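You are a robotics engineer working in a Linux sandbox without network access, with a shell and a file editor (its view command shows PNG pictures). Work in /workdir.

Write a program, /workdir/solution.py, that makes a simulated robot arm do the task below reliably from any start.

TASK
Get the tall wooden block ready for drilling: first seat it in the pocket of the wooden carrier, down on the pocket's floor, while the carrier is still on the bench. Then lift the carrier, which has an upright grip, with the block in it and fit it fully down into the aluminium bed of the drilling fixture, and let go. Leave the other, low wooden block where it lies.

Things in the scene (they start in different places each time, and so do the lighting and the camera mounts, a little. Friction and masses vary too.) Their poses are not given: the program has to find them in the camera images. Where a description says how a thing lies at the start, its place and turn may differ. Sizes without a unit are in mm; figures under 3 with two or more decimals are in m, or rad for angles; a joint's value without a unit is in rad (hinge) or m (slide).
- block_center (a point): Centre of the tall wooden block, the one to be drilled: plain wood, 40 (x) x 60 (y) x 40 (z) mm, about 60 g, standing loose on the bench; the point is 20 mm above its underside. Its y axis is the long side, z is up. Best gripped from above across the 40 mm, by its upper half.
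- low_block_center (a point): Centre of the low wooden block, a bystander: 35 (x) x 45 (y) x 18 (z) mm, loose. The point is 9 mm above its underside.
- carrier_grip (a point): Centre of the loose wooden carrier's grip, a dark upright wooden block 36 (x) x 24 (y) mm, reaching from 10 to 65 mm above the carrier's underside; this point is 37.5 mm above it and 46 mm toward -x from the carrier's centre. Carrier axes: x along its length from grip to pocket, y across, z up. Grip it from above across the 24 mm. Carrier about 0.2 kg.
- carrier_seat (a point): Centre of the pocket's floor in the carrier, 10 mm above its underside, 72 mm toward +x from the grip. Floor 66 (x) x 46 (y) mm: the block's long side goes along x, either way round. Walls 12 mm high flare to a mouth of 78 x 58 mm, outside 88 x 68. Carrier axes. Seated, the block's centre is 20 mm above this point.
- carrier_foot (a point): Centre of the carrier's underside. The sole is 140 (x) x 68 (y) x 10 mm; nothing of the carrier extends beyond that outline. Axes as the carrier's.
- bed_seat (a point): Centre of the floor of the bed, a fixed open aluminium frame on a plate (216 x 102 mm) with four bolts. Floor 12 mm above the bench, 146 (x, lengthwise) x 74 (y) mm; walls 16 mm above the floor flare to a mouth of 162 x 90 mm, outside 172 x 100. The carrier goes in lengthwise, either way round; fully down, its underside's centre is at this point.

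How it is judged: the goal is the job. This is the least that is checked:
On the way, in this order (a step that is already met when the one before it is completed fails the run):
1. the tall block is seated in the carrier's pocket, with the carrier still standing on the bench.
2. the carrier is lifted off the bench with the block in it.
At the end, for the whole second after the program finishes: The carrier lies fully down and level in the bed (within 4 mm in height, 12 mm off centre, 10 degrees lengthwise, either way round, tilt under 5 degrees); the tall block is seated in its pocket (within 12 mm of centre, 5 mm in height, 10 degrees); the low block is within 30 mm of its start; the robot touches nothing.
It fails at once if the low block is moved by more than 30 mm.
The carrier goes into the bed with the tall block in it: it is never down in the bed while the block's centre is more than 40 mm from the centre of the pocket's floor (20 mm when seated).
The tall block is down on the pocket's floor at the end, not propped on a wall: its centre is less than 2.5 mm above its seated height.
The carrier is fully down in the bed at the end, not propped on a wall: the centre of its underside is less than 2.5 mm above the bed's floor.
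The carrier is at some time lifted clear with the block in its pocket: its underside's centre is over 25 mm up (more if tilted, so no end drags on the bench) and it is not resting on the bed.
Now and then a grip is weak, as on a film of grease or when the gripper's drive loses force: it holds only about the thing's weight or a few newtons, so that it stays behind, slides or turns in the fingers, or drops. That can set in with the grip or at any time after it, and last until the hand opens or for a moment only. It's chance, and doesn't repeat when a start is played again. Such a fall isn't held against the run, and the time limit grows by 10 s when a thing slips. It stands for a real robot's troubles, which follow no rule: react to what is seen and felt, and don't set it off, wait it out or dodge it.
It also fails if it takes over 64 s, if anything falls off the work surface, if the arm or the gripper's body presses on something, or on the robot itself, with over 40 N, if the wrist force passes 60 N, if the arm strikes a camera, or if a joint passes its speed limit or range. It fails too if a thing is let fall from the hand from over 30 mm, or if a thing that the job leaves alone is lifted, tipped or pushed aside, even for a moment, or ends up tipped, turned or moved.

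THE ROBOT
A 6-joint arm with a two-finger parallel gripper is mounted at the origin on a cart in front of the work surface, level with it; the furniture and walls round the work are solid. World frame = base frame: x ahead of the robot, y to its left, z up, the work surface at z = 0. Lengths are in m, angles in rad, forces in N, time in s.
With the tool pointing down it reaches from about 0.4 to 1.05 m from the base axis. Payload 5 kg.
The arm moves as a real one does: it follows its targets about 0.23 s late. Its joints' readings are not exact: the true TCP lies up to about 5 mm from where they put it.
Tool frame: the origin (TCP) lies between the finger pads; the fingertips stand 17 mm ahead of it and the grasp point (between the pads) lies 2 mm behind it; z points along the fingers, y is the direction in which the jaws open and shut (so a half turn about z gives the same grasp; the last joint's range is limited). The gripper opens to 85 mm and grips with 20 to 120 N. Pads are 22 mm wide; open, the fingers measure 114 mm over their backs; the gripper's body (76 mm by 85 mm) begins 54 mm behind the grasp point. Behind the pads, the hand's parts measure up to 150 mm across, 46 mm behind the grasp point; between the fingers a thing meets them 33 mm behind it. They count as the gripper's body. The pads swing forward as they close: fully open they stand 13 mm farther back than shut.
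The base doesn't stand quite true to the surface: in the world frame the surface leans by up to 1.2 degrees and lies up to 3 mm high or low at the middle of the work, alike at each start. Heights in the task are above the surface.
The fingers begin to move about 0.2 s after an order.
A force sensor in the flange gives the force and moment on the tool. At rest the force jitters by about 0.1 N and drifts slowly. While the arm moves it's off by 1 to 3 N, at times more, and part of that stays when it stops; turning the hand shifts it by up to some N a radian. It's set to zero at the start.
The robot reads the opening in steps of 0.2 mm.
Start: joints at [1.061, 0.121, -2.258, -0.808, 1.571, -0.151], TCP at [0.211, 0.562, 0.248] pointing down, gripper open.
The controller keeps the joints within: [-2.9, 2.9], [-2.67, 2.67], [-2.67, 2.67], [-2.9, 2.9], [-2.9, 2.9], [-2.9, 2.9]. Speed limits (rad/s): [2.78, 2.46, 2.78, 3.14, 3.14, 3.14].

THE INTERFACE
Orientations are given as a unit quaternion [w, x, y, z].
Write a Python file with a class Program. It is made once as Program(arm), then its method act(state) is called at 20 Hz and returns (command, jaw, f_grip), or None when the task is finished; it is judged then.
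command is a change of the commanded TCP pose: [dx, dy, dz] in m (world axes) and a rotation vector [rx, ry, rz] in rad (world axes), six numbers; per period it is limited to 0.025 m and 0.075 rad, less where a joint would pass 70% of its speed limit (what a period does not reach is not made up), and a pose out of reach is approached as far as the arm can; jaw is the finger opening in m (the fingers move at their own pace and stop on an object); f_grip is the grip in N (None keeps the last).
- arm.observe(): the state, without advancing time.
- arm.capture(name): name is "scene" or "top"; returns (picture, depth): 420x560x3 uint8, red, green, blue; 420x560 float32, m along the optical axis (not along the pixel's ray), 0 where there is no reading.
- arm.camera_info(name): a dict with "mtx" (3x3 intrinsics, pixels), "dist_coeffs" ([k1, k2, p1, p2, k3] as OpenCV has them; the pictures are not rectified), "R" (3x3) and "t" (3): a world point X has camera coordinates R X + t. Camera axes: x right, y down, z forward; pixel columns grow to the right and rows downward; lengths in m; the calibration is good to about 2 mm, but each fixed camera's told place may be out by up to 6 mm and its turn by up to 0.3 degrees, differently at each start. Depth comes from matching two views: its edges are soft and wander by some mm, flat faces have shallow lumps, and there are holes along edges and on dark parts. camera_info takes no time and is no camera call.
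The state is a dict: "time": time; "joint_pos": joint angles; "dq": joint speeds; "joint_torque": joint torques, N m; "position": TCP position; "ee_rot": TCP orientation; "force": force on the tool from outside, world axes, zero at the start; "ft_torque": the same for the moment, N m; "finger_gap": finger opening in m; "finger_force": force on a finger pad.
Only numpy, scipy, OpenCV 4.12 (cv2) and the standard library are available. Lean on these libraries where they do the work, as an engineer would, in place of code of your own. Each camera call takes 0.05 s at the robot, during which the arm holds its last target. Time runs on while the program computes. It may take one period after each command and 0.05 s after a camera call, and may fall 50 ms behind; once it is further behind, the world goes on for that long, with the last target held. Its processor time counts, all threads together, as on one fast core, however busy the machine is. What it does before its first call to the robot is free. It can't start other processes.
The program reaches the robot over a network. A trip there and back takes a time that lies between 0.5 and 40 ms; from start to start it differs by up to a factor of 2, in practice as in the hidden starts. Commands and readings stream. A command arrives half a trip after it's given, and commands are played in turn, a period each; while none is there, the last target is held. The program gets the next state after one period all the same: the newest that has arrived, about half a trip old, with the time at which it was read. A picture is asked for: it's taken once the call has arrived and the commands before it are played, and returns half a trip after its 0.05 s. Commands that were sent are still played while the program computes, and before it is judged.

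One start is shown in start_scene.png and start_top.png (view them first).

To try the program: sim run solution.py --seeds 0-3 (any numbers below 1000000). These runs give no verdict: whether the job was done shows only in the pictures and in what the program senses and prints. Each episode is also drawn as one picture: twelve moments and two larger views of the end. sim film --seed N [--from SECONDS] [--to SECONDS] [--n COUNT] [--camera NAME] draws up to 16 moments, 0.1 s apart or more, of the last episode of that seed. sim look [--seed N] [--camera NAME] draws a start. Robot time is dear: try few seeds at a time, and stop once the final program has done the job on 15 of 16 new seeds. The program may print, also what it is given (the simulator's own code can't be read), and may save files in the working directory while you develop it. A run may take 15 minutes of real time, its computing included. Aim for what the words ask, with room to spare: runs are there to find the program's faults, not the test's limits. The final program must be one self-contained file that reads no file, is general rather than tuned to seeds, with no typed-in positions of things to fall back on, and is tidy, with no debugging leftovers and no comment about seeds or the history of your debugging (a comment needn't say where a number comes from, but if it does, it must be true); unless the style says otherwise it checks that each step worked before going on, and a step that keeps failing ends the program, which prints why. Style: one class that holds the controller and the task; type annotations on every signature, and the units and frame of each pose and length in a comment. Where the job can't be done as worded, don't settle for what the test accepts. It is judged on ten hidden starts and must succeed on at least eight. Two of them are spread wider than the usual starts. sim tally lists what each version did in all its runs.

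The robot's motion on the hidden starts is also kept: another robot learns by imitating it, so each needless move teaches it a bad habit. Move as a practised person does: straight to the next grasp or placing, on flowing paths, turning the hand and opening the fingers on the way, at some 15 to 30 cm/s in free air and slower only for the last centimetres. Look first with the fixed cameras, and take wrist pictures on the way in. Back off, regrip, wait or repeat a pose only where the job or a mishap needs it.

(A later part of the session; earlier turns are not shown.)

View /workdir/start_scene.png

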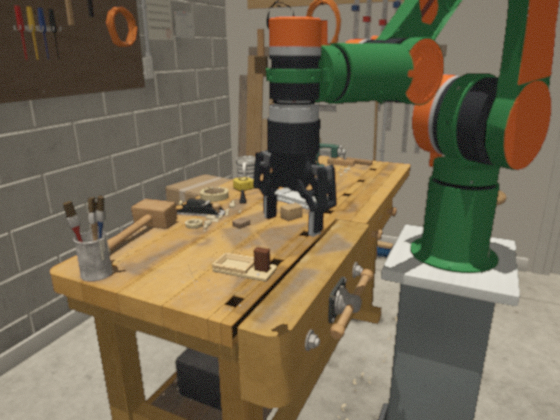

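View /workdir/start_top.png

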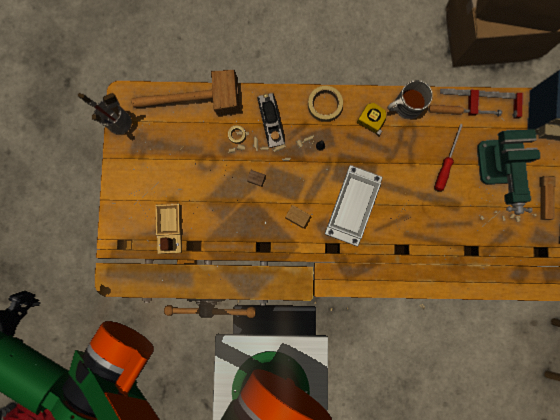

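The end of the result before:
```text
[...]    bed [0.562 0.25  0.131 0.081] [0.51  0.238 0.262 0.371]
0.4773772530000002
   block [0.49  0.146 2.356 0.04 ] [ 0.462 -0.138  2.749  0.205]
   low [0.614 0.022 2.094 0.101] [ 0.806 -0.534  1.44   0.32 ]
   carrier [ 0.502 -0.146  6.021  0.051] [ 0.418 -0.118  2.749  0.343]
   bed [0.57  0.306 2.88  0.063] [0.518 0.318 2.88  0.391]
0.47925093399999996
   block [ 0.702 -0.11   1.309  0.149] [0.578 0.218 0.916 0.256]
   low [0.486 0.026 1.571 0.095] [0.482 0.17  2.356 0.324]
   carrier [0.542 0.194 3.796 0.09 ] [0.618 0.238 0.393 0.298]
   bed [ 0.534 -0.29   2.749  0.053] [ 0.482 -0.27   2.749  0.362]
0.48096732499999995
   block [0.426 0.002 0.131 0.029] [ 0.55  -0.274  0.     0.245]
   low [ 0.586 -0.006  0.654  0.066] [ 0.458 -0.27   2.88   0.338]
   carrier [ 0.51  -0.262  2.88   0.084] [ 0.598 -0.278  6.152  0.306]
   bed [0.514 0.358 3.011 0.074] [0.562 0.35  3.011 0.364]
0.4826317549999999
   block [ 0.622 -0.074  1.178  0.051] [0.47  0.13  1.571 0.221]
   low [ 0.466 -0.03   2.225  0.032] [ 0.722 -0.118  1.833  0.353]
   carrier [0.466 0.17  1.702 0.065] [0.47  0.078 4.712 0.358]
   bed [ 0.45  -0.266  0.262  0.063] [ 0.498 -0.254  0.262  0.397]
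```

```bash
cd /workdir; (cat dev/per0.py; cat <<'E'
import pickle,time
class Program:
    def __init__(self,arm):
        self.arm=arm; self.T=templates(); self.g=self.run(); self.log=[]; self.caps=[]; self.jaw=.085; self.f=40; self.tag=''
    def act(self,s):
        self.s=s
        try: c=next(self.g)
        except StopIteration:
            pickle.dump(dict(log=self.log,caps=self.caps,info=self.info,o=self.o,c=self.c,first=self.first),open(f'/workdir/data/e{time.time_ns()}.pkl','wb')); return None
        self.log.append(dict(s,cp=self.p.copy(),yaw=self.yaw,jaw=self.jaw,tag=self.tag)); return c,self.jaw,self.f
    def R(self,yaw): return self.tilt*Rot.from_euler('z',yaw)*Rot.from_euler('x',np.pi)
    def step(self,p,yaw):
        R=self.R(yaw); d=np.r_[p-self.p,(R*self.r.inv()).as_rotvec()]; self.p,self.r,self.yaw=np.array(p),R,yaw
        yield d
    def move(self,p,yaw,T):
        p0,y0=self.p,self.yaw; n=int(T*20)
        for i in range(1,n+1):
            u=i/n; u=u*u*(3-2*u); yield from self.step(p0+(np.array(p)-p0)*u,y0+(yaw-y0)*u)
    def wait(self,T): yield from self.move(self.p,self.yaw,T)
    def cap(self,tag):
        self.caps.append(dict(tag=tag,s=self.arm.observe(),top=self.arm.capture('top'),scene=self.arm.capture('scene'),s2=self.arm.observe()))
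    def near(self,a): return self.yaw+(a-self.yaw+np.pi/2)%np.pi-np.pi/2
    def at(self,x,y,h): return np.array([x,y,h+self.c@[x,y,1]])
    def down(self,zmin):
        f0=self.s['force'].copy()
        while self.p[2]>zmin and self.s['force'][2]-f0[2]<5: yield from self.step(self.p-[0,0,.0004],self.yaw)
        yield from self.wait(.7)
    def run(self):
        self.info={n:self.arm.camera_info(n) for n in('top','scene')}
        self.first=[self.arm.capture('top') for _ in range(3)]; self.cap('start')
        o,self.c,hm=detect([c[1] for c in self.first],self.info['top'],self.T,rays(self.info['top'])); self.o=o
        self.tilt=Rot.from_rotvec([self.c[1],-self.c[0],0])
        self.p=self.s['position'].copy(); self.r=Rot.from_quat(self.s['ee_rot'],scalar_first=True); self.yaw=1.212
        b,c,d=o['block'][0],o['carrier'][0],o['bed'][0]
        p0=self.p.copy(); p1=self.at(*b[:2],.12); y0=self.yaw; y1=self.near(b[2])
        for u in(.5,1):
            self.tag='app'; yield from self.move(p0+(p1-p0)*u,y0+(y1-y0)*u,1.5); yield from self.wait(.5); self.cap('app')
        yield from self.move(self.at(*b[:2],.034),y1,1.); yield from self.wait(.5); self.cap('pre')
        self.tag='close'; self.jaw=0; yield from self.wait(1.2); self.cap('closed')
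        self.tag='lift'; yield from self.move(self.at(*b[:2],.12),y1,1.); yield from self.wait(.5); self.cap('lifted')
        ax=np.array([np.cos(c[2]),np.sin(c[2])]); pk=c[:2]+.026*ax; gp=c[:2]-.046*ax
        self.tag='carry'; yield from self.move(self.at(*pk,.12),self.near(c[2]),1.5)
        yield from self.move(self.at(*pk,.07),self.yaw,.8); yield from self.wait(.5); self.cap('hover')
        self.tag='down'; yield from self.down(self.at(*pk,.03)[2]); self.cap('down')
        self.tag='open'; self.jaw=.075; yield from self.wait(.8)
        yield from self.move(self.at(*gp,.052),self.yaw,1.); yield from self.wait(.4); self.cap('pre2')
        self.tag='close2'; self.jaw=0; self.f=80; yield from self.wait(1.2)
        self.tag='lift2'; yield from self.move(self.at(*gp,.11),self.yaw,1.); yield from self.wait(.5); self.cap('lifted2')
        y2=self.near(d[2]); a=c[2]+y2-self.near(c[2]); g2=d[:2]-.046*np.array([np.cos(a),np.sin(a)])
        self.tag='carry2'; yield from self.move(self.at(*g2,.11),y2,2.5)
        yield from self.move(self.at(*g2,.09),self.yaw,.6); yield from self.wait(.5); self.cap('hover2')
        self.tag='down2'; yield from self.down(self.at(*g2,.05)[2]); self.cap('down2')
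        self.tag='open2'; self.jaw=.06; yield from self.wait(.8)
        yield from self.move(self.at(*g2,.15),self.yaw,1.); self.cap('end')
E
) > dev/exp1.py; sim run dev/exp1.py --seeds 0,2 || sim run dev/exp1.py --seeds 1-2; ls pics data
```

```text
seed 0: ran (32.27 s, 0.76 s of it while the program computed)
  peaks (forces smoothed over 0.04 s; joint_speed as a share of its limit): {'wrist_N': 39.28, 'joint_speed': 0.26}
seed 2: ran (32.28 s, 0.66 s of it while the program computed)
  peaks (forces smoothed over 0.04 s; joint_speed as a share of its limit): {'wrist_N': 43.9, 'joint_speed': 0.35}
seed 0 drawn, picture: /workdir/pics/film_10_0.png
seed 2 drawn, picture: /workdir/pics/film_10_2.png
2 run
data:
e1799216390828945361.pkl
e1799216391923152284.pkl
g1799216225984691046.pkl
g1799216226043474888.pkl
g1799216226062851161.pkl
g1799216226083873756.pkl
g1799216233327545778.pkl
g1799216233433400533.pkl
g1799216233667090910.pkl
g1799216234158592172.pkl

pics:
film_10_0.png
film_10_2.png
```

View /workdir/pics/film_10_0.png

```bash
cd /workdir; cat > dev/v3.py <<'E'
import pickle,glob,cv2,numpy as np
np.set_printoptions(precision=1,suppress=True,linewidth=200)
def proj(info,P):
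    return cv2.projectPoints(np.array(P,float).reshape(-1,3),cv2.Rodrigues(info['R'])[0],info['t'],info['mtx'],info['dist_coeffs'])[0].reshape(-1,2)
for n,f in enumerate(sorted(glob.glob('data/e*.pkl'))):
    d=pickle.load(open(f,'rb'))
    for cam in('top','scene'):
        tiles=[]
        for c in d['caps']:
            u,v=proj(d['info'][cam],c['s']['position'])[0]
            im=cv2.getRectSubPix(c[cam][0][...,::-1].copy(),(110,110),(int(u)+.5,int(v)+.5)); im=cv2.resize(im,None,fx=4,fy=4,interpolation=0)
            cv2.circle(im,(220,220),3,(255,0,255),-1); cv2.putText(im,c['tag'],(5,20),0,.7,(255,255,255),2); tiles.append(im)
        tiles=tiles[:12]
        cv2.imwrite(f'dev/{cam}{n}.png',np.vstack([np.hstack(tiles[i:i+4]) for i in(0,4,8)]))
    if n==0:
      for i,l in enumerate(d['log']):
        if l['tag'] in('close','close2','open','open2','lift','lift2') and i%2==0 or l['tag'].startswith('down') and (l['force'][2]>-1 and l['tag']=='down2' or l['force'][2]>.5) or i<40:
            print(l['tag'],'%.2f'%l['time'],l['cp']*1e3,l['position']*1e3,l['force'],l['ft_torque']*100,'%.1f %.1f'%(l['finger_gap']*1e3,l['finger_force']))
E
python3 dev/v3.py
```

View /workdir/dev/top0.png

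View /workdir/dev/scene0.png

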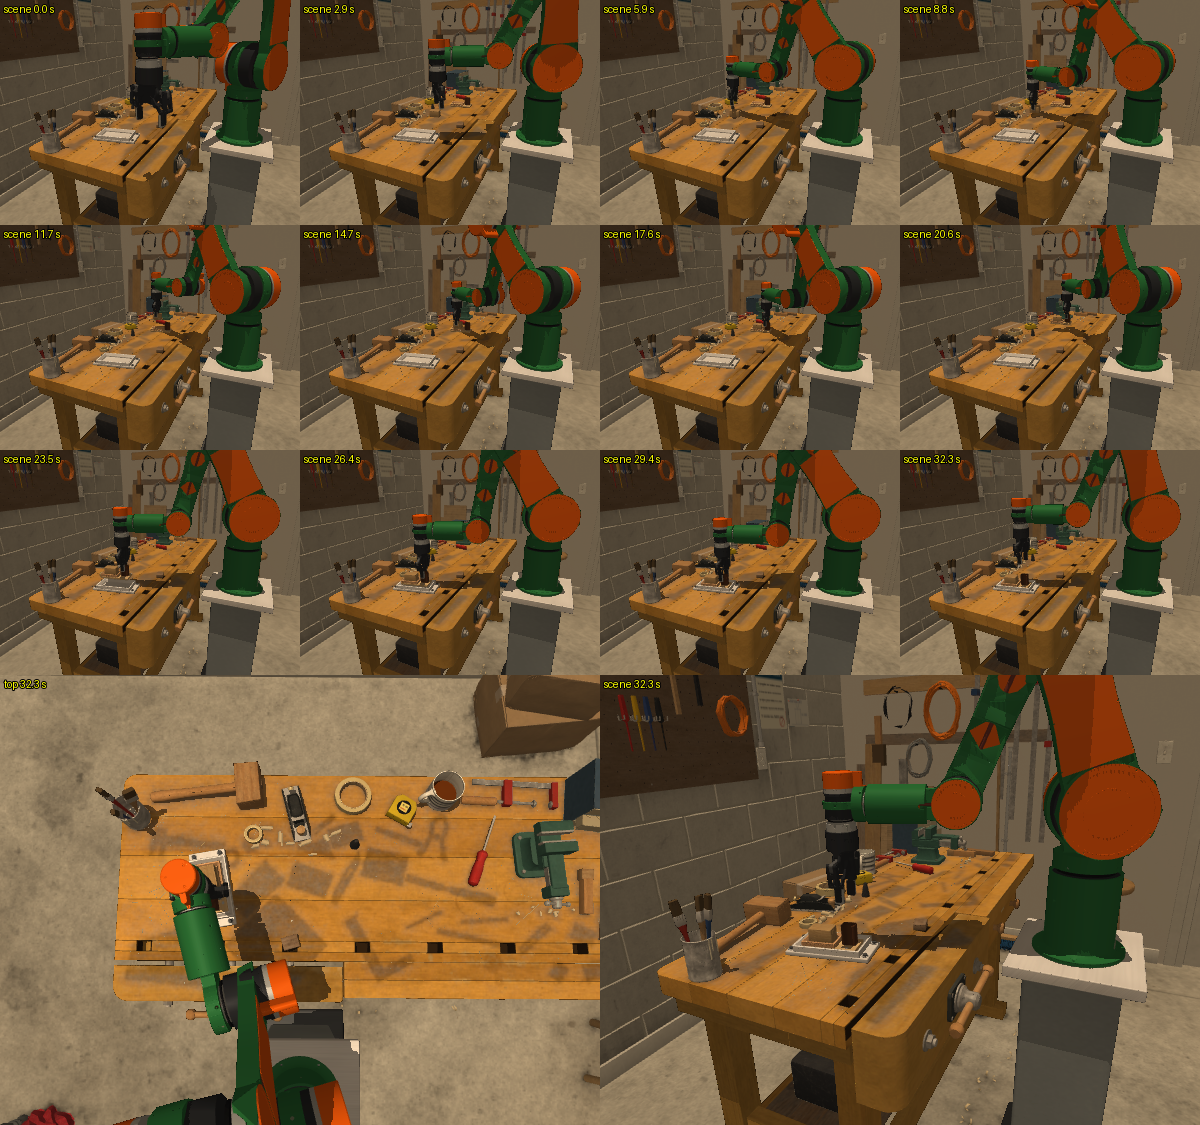

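```text
app 0.00 [211.4 560.7 247.9] [210.7 561.8 248.1] [0. 0. 0.] [-0. -0.  0.] 85.3 0.0
app 1.03 [213.3 557.8 247.3] [210.7 561.8 248.3] [-0.1 -0.2  0.2] [-0.8  0.9  0.4] 85.3 0.0
app 1.08 [216.5 553.  246.4] [210.7 561.8 248.3] [-0.3 -0.4 -0.2] [-0.7  1.4  0. ] 85.3 0.0
app 1.13 [220.8 546.6 245.1] [210.9 561.7 248.3] [ 0.   0.2 -0.2] [ 0.2  0.9 -0.1] 85.3 0.0
app 1.18 [226.1 538.6 243.5] [211.4 561.1 248.2] [-0.3 -0.2 -0.6] [0.6 3.2 0.1] 85.3 0.0
app 1.23 [232.3 529.3 241.6] [212.5 560.2 248.5] [-0.4  0.2 -0.8] [ 2.7  1.7 -0. ] 85.0 0.0
app 1.28 [239.3 518.7 239.4] [214.5 558.1 248.5] [-1.   0.8  0.7] [5.7 5.1 0.3] 85.0 0.0
app 1.33 [247.1 507.  237.1] [217.4 554.2 247.8] [-1.5  1.4  0.1] [7.1 5.  0.3] 85.0 0.0
app 1.38 [255.5 494.4 234.5] [221.2 548.3 246.4] [-0.2  2.4 -0.6] [ 8.2  1.8 -0. ] 85.0 0.0
app 1.43 [264.5 480.9 231.8] [225.9 540.7 244.5] [-0.4  0.3 -0. ] [5.9 4.1 0.3] 85.0 0.0
app 1.48 [274.  466.7 228.9] [231.5 531.6 242.3] [-0.6  0.8 -0.2] [ 3.3  3.3 -0.2] 85.0 0.0
app 1.53 [283.8 452.  226. ] [237.9 521.6 240.1] [-1.5  1.  -0.6] [ 3.4  5.1 -0.4] 85.0 0.0
app 1.58 [293.9 436.8 222.9] [245.2 510.9 238. ] [0.6 1.5 0. ] [ 3.9 -1.  -0.6] 85.0 0.0
app 1.63 [304.1 421.4 219.8] [253.2 499.4 236. ] [0.4 0.2 0.8] [2.6 0.  0.1] 85.0 0.0
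app 1.68 [314.5 405.8 216.6] [261.8 487.  233.7] [-0.4  0.5 -0.3] [2.4 1.5 0.4] 85.0 0.0
app 1.73 [324.9 390.2 213.5] [270.9 473.8 231.2] [ 1.5  1.  -0.6] [ 2.6 -3.2 -0.9] 85.0 0.0
app 1.78 [335.2 374.8 210.4] [280.3 459.9 228.5] [-1.2  0.8 -0.1] [ 3.1 -0.4 -0.7] 85.0 0.0
app 1.83 [345.2 359.7 207.3] [290.1 445.5 225.7] [ 0.7  0.5 -0.5] [ 3.1 -1.5 -1. ] 85.0 0.0
app 1.88 [355.1 344.9 204.4] [300.  430.7 222.7] [ 1.6 -0.3 -0.8] [ 0.8 -3.3 -0.8] 85.0 0.0
app 1.93 [364.5 330.7 201.5] [310.1 415.6 219.7] [2.3 0.2 0.4] [ 1.3 -3.5 -0.7] 85.0 0.0
app 1.98 [373.5 317.2 198.8] [320.2 400.5 216.7] [ 1.9 -0.7 -0.7] [-0.5 -6.6 -1.4] 85.0 0.0
app 2.03 [381.9 304.6 196.2] [330.3 385.4 213.7] [ 2.7  0.3 -0.2] [-0.5 -5.5 -0.7] 85.0 0.0
app 2.08 [389.7 292.9 193.9] [340.2 370.5 210.7] [ 1.7 -0.7 -0.3] [-1.1 -6.5 -1.2] 85.0 0.0
app 2.13 [396.7 282.3 191.7] [349.9 355.9 207.9] [ 2.1 -0.2 -0.3] [-1.9 -8.9 -1.9] 85.0 0.0
app 2.18 [403.  273.  189.8] [359.2 341.7 205.3] [ 1.5 -0.5 -0.2] [-3.3 -7.8 -1.4] 85.0 0.0
app 2.23 [408.3 265.  188.2] [368.2 328.2 202.7] [ 2.  -0.2 -0.1] [-3.4 -6.8 -1. ] 85.0 0.0
app 2.28 [412.5 258.6 186.9] [376.6 315.3 200.2] [3.5 0.4 0. ] [ -0.1 -11.6  -2.8] 85.0 0.0
app 2.33 [415.7 253.8 186. ] [384.3 303.3 197.7] [ 3.4 -0.  -0.8] [ -5.6 -11.7  -1. ] 85.0 0.0
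app 2.38 [417.7 250.9 185.4] [391.4 292.2 195.3] [ 2.5 -1.4 -1.2] [ -3.9 -10.6  -2. ] 85.0 0.0
app 2.43 [418.3 249.9 185.2] [397.6 282.2 193.1] [ 3.2 -1.3 -0.5] [ -5.7 -10.8  -2.2] 85.0 0.0
app 2.48 [418.3 249.9 185.2] [403.  273.6 191.1] [ 3.1 -2.3 -1.3] [ -9.6 -13.9  -2.4] 85.0 0.0
app 2.53 [418.3 249.9 185.2] [407.5 266.3 189.5] [ 1.6 -1.9  0.3] [ -7.6 -11.2  -1.8] 85.0 0.0
app 2.58 [418.3 249.9 185.2] [410.9 260.7 188.1] [ 4.1 -1.6 -0.3] [ -6.7 -15.7  -2.6] 85.0 0.0
app 2.63 [418.3 249.9 185.2] [413.4 256.7 187.1] [ 3.6 -1.8 -0.5] [ -8.2 -14.2  -2.9] 85.0 0.0
app 2.68 [418.3 249.9 185.2] [415.  254.3 186.6] [ 3.3 -1.8 -0.9] [ -6.9 -12.   -2.2] 85.0 0.0
app 2.73 [418.3 249.9 185.2] [416.  253.  186.2] [ 3.2 -1.5 -1.3] [ -6.8 -11.6  -2.3] 85.0 0.0
app 2.78 [418.3 249.9 185.2] [416.5 252.3 186.1] [ 3.6 -1.3 -1.4] [ -4.3 -10.2  -2.3] 85.0 0.0
app 2.83 [418.3 249.9 185.2] [416.9 251.9 186. ] [ 3.2 -1.4 -0.4] [-4.7 -9.7 -1.8] 85.0 0.0
app 2.88 [418.3 249.9 185.2] [417.1 251.7 186. ] [ 3.  -1.6 -0.5] [-4.8 -9.4 -1.6] 85.0 0.0
app 2.93 [418.3 249.9 185.2] [417.3 251.5 186. ] [ 3.5 -1.3 -0.6] [ -3.9 -11.   -2.1] 85.0 0.0
close 6.76 [626.  -62.   36.2] [626.8 -62.2  38.5] [ 5.2 -4.   0.1] [-12.4 -17.8  -4.5] 85.0 0.0
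close 6.99 [626.  -62.   36.2] [626.1 -62.   36.7] [ 5.5 -3.8 -0.1] [-12.5 -16.8  -4.9] 85.0 0.0
close 7.09 [626.  -62.   36.2] [626.  -62.   36.5] [ 4.8 -3.9 -0.5] [-12.9 -17.1  -4.9] 85.0 0.0
close 7.19 [626.  -62.   36.2] [626.  -62.   36.5] [ 5.4 -4.  -0. ] [-12.9 -17.8  -5.3] 75.0 0.0
close 7.29 [626.  -62.   36.2] [626.  -62.   36.5] [ 5.  -3.5 -0.5] [-13.  -17.5  -5.3] 61.0 0.0
close 7.39 [626.  -62.   36.2] [626.1 -62.   36.5] [ 4.9 -3.   0.8] [  6.6 -10.9  -5.1] 46.0 0.4
close 7.49 [626.  -62.   36.2] [626.4 -62.1  36.8] [ 5.3 -3.9  1.4] [-2.3 -7.3 -5.4] 39.5 39.3
close 7.59 [626.  -62.   36.2] [626.4 -62.1  36.9] [ 5.7 -4.1  0.7] [ -6.7 -12.9  -5.8] 39.5 39.3
close 7.69 [626.  -62.   36.2] [626.4 -62.1  36.9] [ 6.2 -3.8  0.6] [ -7.6 -12.6  -5.9] 39.5 39.3
close 7.79 [626.  -62.   36.2] [626.4 -62.1  36.9] [ 5.8 -4.   0.3] [ -7.2 -13.1  -5.7] 39.5 39.3
close 7.89 [626.  -62.   36.2] [626.4 -62.1  36.8] [ 5.9 -4.2  1. ] [ -7.1 -13.3  -5.5] 39.5 39.3
close 7.99 [626.  -62.   36.2] [626.4 -62.1  36.8] [ 5.9 -4.7  4.3] [ -9.4 -15.8  -4.8] 39.5 39.7
lift 8.09 [626.  -62.   36.9] [626.4 -62.1  36.8] [ 5.9 -4.2  4.6] [-10.3 -16.5  -5.9] 39.5 39.7
lift 8.32 [626.  -62.   41.5] [626.4 -62.1  36.8] [ 6.  -4.9  4.4] [-10.4 -16.4  -5.6] 39.5 39.7
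lift 8.43 [626.  -62.   49.7] [626.4 -62.1  36.8] [ 7.3 -4.8  3.7] [-17.8 -40.3  -4.7] 39.5 39.7
lift 8.53 [626.  -62.   60.5] [626.1 -62.   37.9] [ 5.7 -4.3 -1.7] [-14.9 -21.   -5.3] 39.5 39.5
lift 8.62 [626.  -62.   72.8] [625.9 -61.9  43.1] [ 5.6 -5.5 -2.3] [-16.1 -18.5  -4.8] 39.5 39.5
lift 8.72 [626.  -62.   85.7] [625.8 -61.9  52.6] [ 6.3 -4.4 -1. ] [-14.2 -18.7  -5.4] 39.5 39.5
lift 8.82 [626. -62.  98.] [626.4 -62.1  64.8] [ 5.4 -4.  -2.2] [-13.1 -18.6  -4.9] 39.5 39.5
lift 8.93 [626.  -62.  108.8] [627.  -62.2  77.9] [ 5.4 -4.7 -0.3] [-14.2 -19.9  -4.7] 39.5 39.5
lift 9.03 [626. -62. 117.] [627.4 -62.3  90.5] [ 5.  -5.2 -0.9] [-17.  -15.8  -5. ] 39.5 39.5
lift 9.12 [626.  -62.  121.6] [627.5 -62.3 102.3] [ 5.7 -4.2 -0.1] [-14.  -18.9  -5.8] 39.5 39.5
lift 9.22 [626.  -62.  122.2] [627.7 -62.4 112.4] [ 4.9 -5.  -0.7] [-14.2 -17.   -4.8] 39.5 39.5
lift 9.32 [626.  -62.  122.2] [627.5 -62.3 118.9] [ 6.  -4.1 -0.4] [-12.9 -20.4  -5.5] 39.5 39.5
lift 9.43 [626.  -62.  122.2] [627.  -62.2 121.2] [ 5.6 -4.5 -1. ] [-14.5 -19.3  -5.4] 39.5 39.5
lift 9.53 [626.  -62.  122.2] [626.1 -62.  120.7] [ 6.3 -4.7 -1.7] [-15.7 -20.6  -5.9] 39.5 39.5
lift 9.62 [626.  -62.  122.2] [625.5 -61.8 120. ] [ 5.9 -4.5 -0.8] [-16.  -19.6  -5.5] 39.5 39.5
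down 14.80 [ 579.8 -314.6   58.4] [ 579.8 -314.7   61. ] [ 4.6 -5.3  3.1] [-16.6  -2.9  -8.4] 39.5 40.0
down 14.85 [ 579.8 -314.6   58.4] [ 579.9 -314.8   60.7] [ 3.8 -4.8  6.5] [-9.7  7.9 -8. ] 39.5 40.3
down 14.90 [ 579.8 -314.6   58.4] [ 580.1 -314.8   60.5] [ 2.5 -3.8 10.3] [ 3.4 25.7 -8.9] 39.5 40.7
down 14.95 [ 579.8 -314.6   58.4] [ 580.2 -315.    60.4] [ 1.7 -2.6 13.6] [14.6 38.4 -9.3] 39.5 41.0
down 15.00 [ 579.8 -314.6   58.4] [ 580.4 -315.1   60.2] [ 0.5 -1.6 17. ] [28.7 55.7 -8.8] 39.5 41.4
down 15.05 [ 579.8 -314.6   58.4] [ 580.5 -315.1   60.2] [ 0.3 -1.3 20. ] [34.3 60.5 -9.5] 39.5 41.6
down 15.10 [ 579.8 -314.6   58.4] [ 580.6 -315.2   60.1] [ 0.3 -0.4 20.9] [41.2 61.1 -8.8] 39.5 41.7
down 15.15 [ 579.8 -314.6   58.4] [ 580.6 -315.3   60.1] [-0.9 -0.5 21.2] [43.8 67.4 -8.6] 39.5 41.7
down 15.20 [ 579.8 -314.6   58.4] [ 580.7 -315.3   60.1] [-0.8 -0.8 21.5] [45.  68.7 -9.5] 39.5 41.7
down 15.25 [ 579.8 -314.6   58.4] [ 580.7 -315.3   60.1] [-0.5 -0.3 21.8] [46.2 68.5 -9.2] 39.5 41.7
down 15.30 [ 579.8 -314.6   58.4] [ 580.7 -315.3   60.1] [-0.3 -0.6 21.3] [46.5 68.7 -9.6] 39.5 41.7
down 15.35 [ 579.8 -314.6   58.4] [ 580.7 -315.3   60.1] [-0.6 -0.8 21.8] [46.  70.5 -8.9] 39.5 41.7
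down 15.40 [ 579.8 -314.6   58.4] [ 580.7 -315.3   60.1] [-0.6 -0.5 21.5] [46.1 70.4 -9.3] 39.5 41.8
down 15.45 [ 579.8 -314.6   58.4] [ 580.7 -315.3   60.1] [-0.4 -0.3 21.7] [46.1 70.7 -9.2] 39.5 41.8
down 15.50 [ 579.8 -314.6   58.4] [ 580.7 -315.3   60.1] [-0.4 -0.8 21.5] [46.3 72.4 -9. ] 39.5 41.8
open 15.73 [ 579.8 -314.6   58.4] [ 580.7 -315.3   60.1] [-0.8 -0.4 21.8] [46.1 72.  -9.1] 39.5 41.8
open 15.83 [ 579.8 -314.6   58.4] [ 580.7 -315.3   60.1] [-0.7 -0.3 22. ] [46.2 72.1 -9.1] 39.5 41.8
open 15.93 [ 579.8 -314.6   58.4] [ 580.6 -315.2   59.9] [ 5.6 -5.  -0.6] [-15.3 -15.3  -7. ] 43.1 0.0
open 16.03 [ 579.8 -314.6   58.4] [ 580.4 -315.    59.3] [ 6.3 -5.5  0.1] [-18.  -21.4  -6.1] 57.6 0.0
open 16.13 [ 579.8 -314.6   58.4] [ 580.1 -314.9   58.8] [ 5.7 -5.3 -0.2] [-17.1 -19.6  -6. ] 72.0 0.0
open 16.23 [ 579.8 -314.6   58.4] [ 580.1 -314.8   58.7] [ 6.  -5.1 -0.2] [-16.6 -20.1  -6. ] 75.0 0.0
open 16.33 [ 579.8 -314.6   58.4] [ 580.1 -314.8   58.7] [ 5.6 -5.4  0. ] [-16.5 -18.8  -6.4] 75.0 0.0
open 16.43 [ 579.8 -314.6   58.4] [ 580.  -314.8   58.6] [ 5.6 -5.8  0.1] [-17.2 -19.2  -5.9] 75.0 0.0
open 16.53 [ 577.8 -314.9   58.4] [ 580.  -314.8   58.6] [ 5.5 -5.4  0.1] [-16.8 -19.2  -6.2] 75.0 0.0
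open 16.63 [ 572.4 -315.6   58.2] [ 580.  -314.8   58.6] [ 5.8 -5.5 -0. ] [-17.1 -20.5  -6.1] 75.0 0.0
open 16.73 [ 564.4 -316.6   58. ] [ 578.9 -314.6   58.1] [ 6.2 -4.7  0. ] [-17.  -21.2  -6.3] 75.0 0.0
open 16.83 [ 554.7 -317.9   57.8] [ 575.2 -314.8   57.5] [ 6.7 -5.1 -0.5] [-17.  -24.1  -6.3] 75.0 0.0
open 16.93 [ 544.1 -319.3   57.5] [ 568.9 -315.5   57.2] [ 7.1 -6.3 -0.8] [-19.9 -22.9  -7.2] 75.0 0.0
open 17.03 [ 533.5 -320.7   57.2] [ 560.8 -316.8   57.6] [ 6.2 -5.2  1.1] [-15.5 -22.   -6.5] 75.0 0.0
open 17.13 [ 523.8 -322.    57. ] [ 551.5 -318.4   57.8] [ 6.1 -5.4  0.7] [-17.7 -20.8  -6.6] 75.0 0.0
open 17.23 [ 515.8 -323.    56.7] [ 541.6 -319.8   57.7] [ 6.3 -6.3  0. ] [-18.3 -21.2  -7.2] 75.0 0.0
open 17.33 [ 510.4 -323.7   56.6] [ 531.7 -321.1   57.3] [ 6.3 -5.7 -0.9] [-19.  -20.5  -6.8] 75.0 0.0
open 17.43 [ 508.4 -324.    56.5] [ 522.9 -322.2   56.9] [ 5.7 -6.1 -1. ] [-19.3 -19.2  -6.7] 75.0 0.0
open 17.53 [ 508.4 -324.    56.5] [ 516.1 -323.    56.7] [ 5.8 -5.8 -2.1] [-21.2 -17.6  -6.6] 75.0 0.0
open 17.63 [ 508.4 -324.    56.5] [ 511.9 -323.5   56.6] [ 5.6 -5.1 -1.8] [-19.7 -17.5  -5.7] 75.0 0.0
open 17.73 [ 508.4 -324.    56.5] [ 510.2 -323.9   56.7] [ 5.5 -4.9 -1.2] [-17.4 -17.6  -6.3] 75.0 0.0
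open 17.83 [ 508.4 -324.    56.5] [ 509.6 -324.    56.8] [ 5.3 -4.6 -0.8] [-15.4 -18.6  -5.1] 75.0 0.0
close2 18.07 [ 508.4 -324.    56.5] [ 508.8 -323.8   56.7] [ 6.1 -4.5  0. ] [-16.1 -20.3  -6.7] 75.0 0.0
close2 18.17 [ 508.4 -324.    56.5] [ 508.6 -323.9   56.7] [ 6.4 -4.6 -0.4] [-15.9 -21.3  -6.7] 75.0 0.0
close2 18.27 [ 508.4 -324.    56.5] [ 508.6 -324.    56.8] [ 6.1 -4.8 -0.8] [-16.8 -20.9  -6.4] 71.5 0.0
close2 18.37 [ 508.4 -324.    56.5] [ 508.5 -324.    56.7] [ 6.  -5.4 -0.4] [-17.1 -21.5  -5.7] 57.3 0.0
close2 18.47 [ 508.4 -324.    56.5] [ 508.5 -324.    56.7] [ 6.3 -5.4 -0.7] [-17.  -21.4  -6.4] 42.1 0.0
close2 18.57 [ 508.4 -324.    56.5] [ 508.5 -323.9   56.7] [ 5.9 -3.6  1.2] [  9.6 -15.8  -4.6] 26.7 0.6
close2 18.67 [ 508.4 -324.    56.5] [ 508.7 -324.1   57.1] [ 5.4 -4.7 -1.5] [  0.4 -13.9  -1.9] 23.2 76.1
close2 18.77 [ 508.4 -324.    56.5] [ 508.7 -324.1   57.1] [ 5.5 -4.7 -1.7] [  0.2 -14.8  -2.8] 23.2 76.2
close2 18.87 [ 508.4 -324.    56.5] [ 508.7 -324.1   57.1] [ 6.  -4.8 -1.5] [  0.  -15.2  -2.8] 23.2 76.2
close2 18.97 [ 508.4 -324.    56.5] [ 508.7 -324.1   57.1] [ 5.3 -4.3 -1.6] [ -0.6 -15.1  -2.4] 23.2 76.2
close2 19.07 [ 508.4 -324.    56.5] [ 508.7 -324.1   57.1] [ 5.7 -4.7 -1.7] [ -0.1 -14.4  -2.2] 23.2 76.2
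close2 19.17 [ 508.4 -324.    56.5] [ 508.7 -324.1   57.1] [ 6.1 -4.5 -1.7] [ -0.1 -14.2  -2.2] 23.2 76.2
lift2 19.27 [ 508.4 -324.    58.2] [ 508.7 -324.1   57.1] [ 5.8 -4.7 -1.7] [ -0.3 -15.1  -2.1] 23.2 76.2
lift2 19.37 [ 508.4 -324.    62.6] [ 508.7 -324.1   57.1] [ 5.9 -5.3 -1.3] [ -8.8 -22.1  -3.9] 23.2 76.1
lift2 19.47 [ 508.4 -324.    69.1] [ 508.3 -323.8   57.3] [ 6.  -5.3 -3. ] [-17.4 -18.8  -7.9] 23.2 76.2
lift2 19.57 [ 508.4 -324.    77. ] [ 507.8 -323.5   59.2] [ 6.8 -5.3 -3. ] [-17.4 -14.   -7.1] 23.2 76.2
lift2 19.67 [ 508.4 -324.    85.5] [ 507.8 -323.6   64.2] [ 5.6 -4.5 -3.4] [-17.  -11.1  -6.2] 23.2 76.2
lift2 19.77 [ 508.4 -324.    94.1] [ 508.3 -323.9   71.6] [ 6.2 -5.5 -3.1] [-19.3 -11.6  -6.1] 23.2 76.2
lift2 19.87 [ 508.4 -324.   102. ] [ 508.7 -324.3   80.2] [ 5.5 -6.2 -3.7] [-19.  -10.7  -6.2] 23.2 76.2
lift2 19.97 [ 508.4 -324.   108.5] [ 508.9 -324.4   88.8] [ 6.  -5.8 -2.4] [-18.1 -10.9  -6.4] 23.2 76.2
lift2 20.07 [ 508.4 -324.   112.9] [ 508.9 -324.5   96.8] [ 6.8 -5.  -3.3] [-17.  -13.   -6.4] 23.2 76.2
lift2 20.17 [ 508.4 -324.   114.5] [ 508.9 -324.5  103.8] [ 6.1 -5.8 -2.5] [-19.1 -12.5  -6.9] 23.2 76.2
lift2 20.27 [ 508.4 -324.   114.5] [ 508.9 -324.5  109.4] [ 6.2 -5.9 -3.3] [-20.6 -12.8  -6.4] 23.2 76.2
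lift2 20.37 [ 508.4 -324.   114.5] [ 508.9 -324.4  112.8] [ 5.7 -6.6 -2.2] [-22.2 -11.5  -6.6] 23.2 76.2
lift2 20.47 [ 508.4 -324.   114.5] [ 508.6 -324.2  113.7] [ 6.6 -6.3 -3.1] [-21.1 -15.2  -7. ] 23.2 76.2
lift2 20.57 [ 508.4 -324.   114.5] [ 508.2 -323.9  113.3] [ 6.7 -5.9 -3.3] [-20.8 -14.2  -7.2] 23.2 76.2
lift2 20.67 [ 508.4 -324.   114.5] [ 508.  -323.7  113.1] [ 7.  -5.5 -3.4] [-20.3 -14.5  -7.3] 23.2 76.2
down2 28.08 [512.4 240.   60.2] [512.5 240.1  62.3] [ 2.3 -6.7 11.1] [-53.4  70.6  -5.8] 23.2 78.0
down2 28.13 [512.4 240.   60.2] [512.8 240.2  62.3] [ 0.2 -6.2 14.3] [-63.2  94.4  -9.8] 23.2 78.2
down2 28.18 [512.4 240.   60.2] [513.1 240.3  62.3] [-2.7 -7.6 23.7] [-84.8 155.  -12. ] 23.2 79.2
down2 28.23 [512.4 240.   60.2] [513.4 240.4  62.3] [-4.1 -8.1 27.6] [-97.3 181.  -13.3] 23.2 79.6
down2 28.28 [512.4 240.   60.2] [513.6 240.4  62.3] [-5.7 -8.2 32.1] [-108.   205.   -14.6] 23.2 80.0
down2 28.33 [512.4 240.   60.2] [513.7 240.5  62.3] [-5.5 -8.4 33.5] [-113.6  214.5  -14.5] 23.2 80.2
down2 28.38 [512.4 240.   60.2] [513.8 240.5  62.3] [-5.8 -8.8 34.3] [-117.7  218.3  -15.5] 23.2 80.3
down2 28.43 [512.4 240.   60.2] [513.8 240.5  62.3] [-6.  -8.  34.2] [-109.5  222.5  -15.7] 23.2 80.3
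down2 28.48 [512.4 240.   60.2] [513.8 240.5  62.3] [-5.8 -8.4 34.5] [-110.9  221.4  -15.9] 23.2 80.3
down2 28.53 [512.4 240.   60.2] [513.8 240.5  62.3] [-5.8 -8.4 34.8] [-114.   227.2  -15.7] 23.2 80.3
down2 28.58 [512.4 240.   60.2] [513.8 240.5  62.3] [-6.6 -8.5 35. ] [-118.2  239.5  -15.6] 23.2 80.3
down2 28.63 [512.4 240.   60.2] [513.8 240.5  62.2] [-7.1 -9.  35.7] [-121.1  248.7  -15.7] 23.2 80.3
down2 28.68 [512.4 240.   60.2] [513.8 240.5  62.2] [-7.8 -9.  35.8] [-122.6  255.1  -15.3] 23.2 80.3
down2 28.73 [512.4 240.   60.2] [513.8 240.5  62.2] [-7.7 -8.9 35.9] [-124.8  258.6  -16. ] 23.2 80.3
open2 28.97 [512.4 240.   60.2] [513.8 240.5  62.3] [-4.8 -8.1 34.1] [-108.1  210.2  -14.6] 23.2 80.3
open2 29.07 [512.4 240.   60.2] [513.9 240.5  62.3] [-5.8 -8.7 34.8] [-110.5  219.8  -15. ] 23.2 80.4
open2 29.17 [512.4 240.   60.2] [513.7 240.5  62. ] [ 5.4 -5.9 -0.4] [-18.6 -15.7  -7. ] 26.7 0.0
open2 29.27 [512.4 240.   60.2] [513.2 240.3  61.2] [ 6.1 -5.6 -0.2] [-18.8 -19.7  -6.7] 41.4 0.0
open2 29.37 [512.4 240.   60.2] [512.9 240.3  60.7] [ 6.1 -5.5 -0.1] [-17.9 -20.3  -6. ] 56.1 0.0
open2 29.47 [512.4 240.   60.2] [512.8 240.2  60.5] [ 6.1 -5.3 -0. ] [-18.1 -20.5  -6.7] 60.0 0.0
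open2 29.57 [512.4 240.   60.2] [512.8 240.2  60.5] [ 5.9 -5.8 -0.5] [-18.  -19.9  -6.7] 60.0 0.0
open2 29.67 [512.4 240.   60.2] [512.7 240.2  60.4] [ 6.1 -5.5 -0.8] [-18.  -19.6  -6. ] 60.0 0.0
open2 29.77 [512.4 240.   62.7] [512.7 240.2  60.4] [ 6.2 -5.4 -0.8] [-18.8 -20.5  -6.6] 60.0 0.0
open2 29.87 [512.4 240.   69.4] [512.6 240.2  60.3] [ 5.9 -5.4 -0.4] [-17.4 -21.1  -6.4] 60.0 0.0
open2 29.97 [512.4 240.   79.2] [512.1 240.   60.4] [ 6.2 -4.8 -0.5] [-16.7 -19.6  -6. ] 60.0 0.0
open2 30.07 [512.4 240.   91.2] [511.4 239.8  63.6] [ 6.4 -6.1 -1.1] [-20.  -21.   -6.8] 60.0 0.0
open2 30.17 [512.4 240.  104.2] [511.4 239.8  71.4] [ 6.8 -5.4 -1. ] [-17.3 -21.9  -6.2] 60.0 0.0
open2 30.27 [512.4 240.  117.2] [512.2 240.   82.9] [ 6.5 -5.1 -0.3] [-17.7 -20.7  -6.8] 60.0 0.0
open2 30.37 [512.4 240.  129.2] [512.9 240.3  95.6] [ 6.4 -5.3 -1.1] [-18.  -21.5  -6.3] 60.0 0.0
open2 30.47 [512.4 240.  139. ] [513.2 240.3 108.5] [ 6.7 -5.7 -0.5] [-18.8 -22.1  -7.3] 60.0 0.0
open2 30.57 [512.4 240.  145.7] [513.5 240.4 121.2] [ 5.9 -6.4 -0.3] [-19.2 -19.6  -6.6] 60.0 0.0
open2 30.67 [512.4 240.  148.2] [513.8 240.5 132.9] [ 5.7 -5.4  0.4] [-16.1 -18.8  -6.6] 60.0 0.0
```

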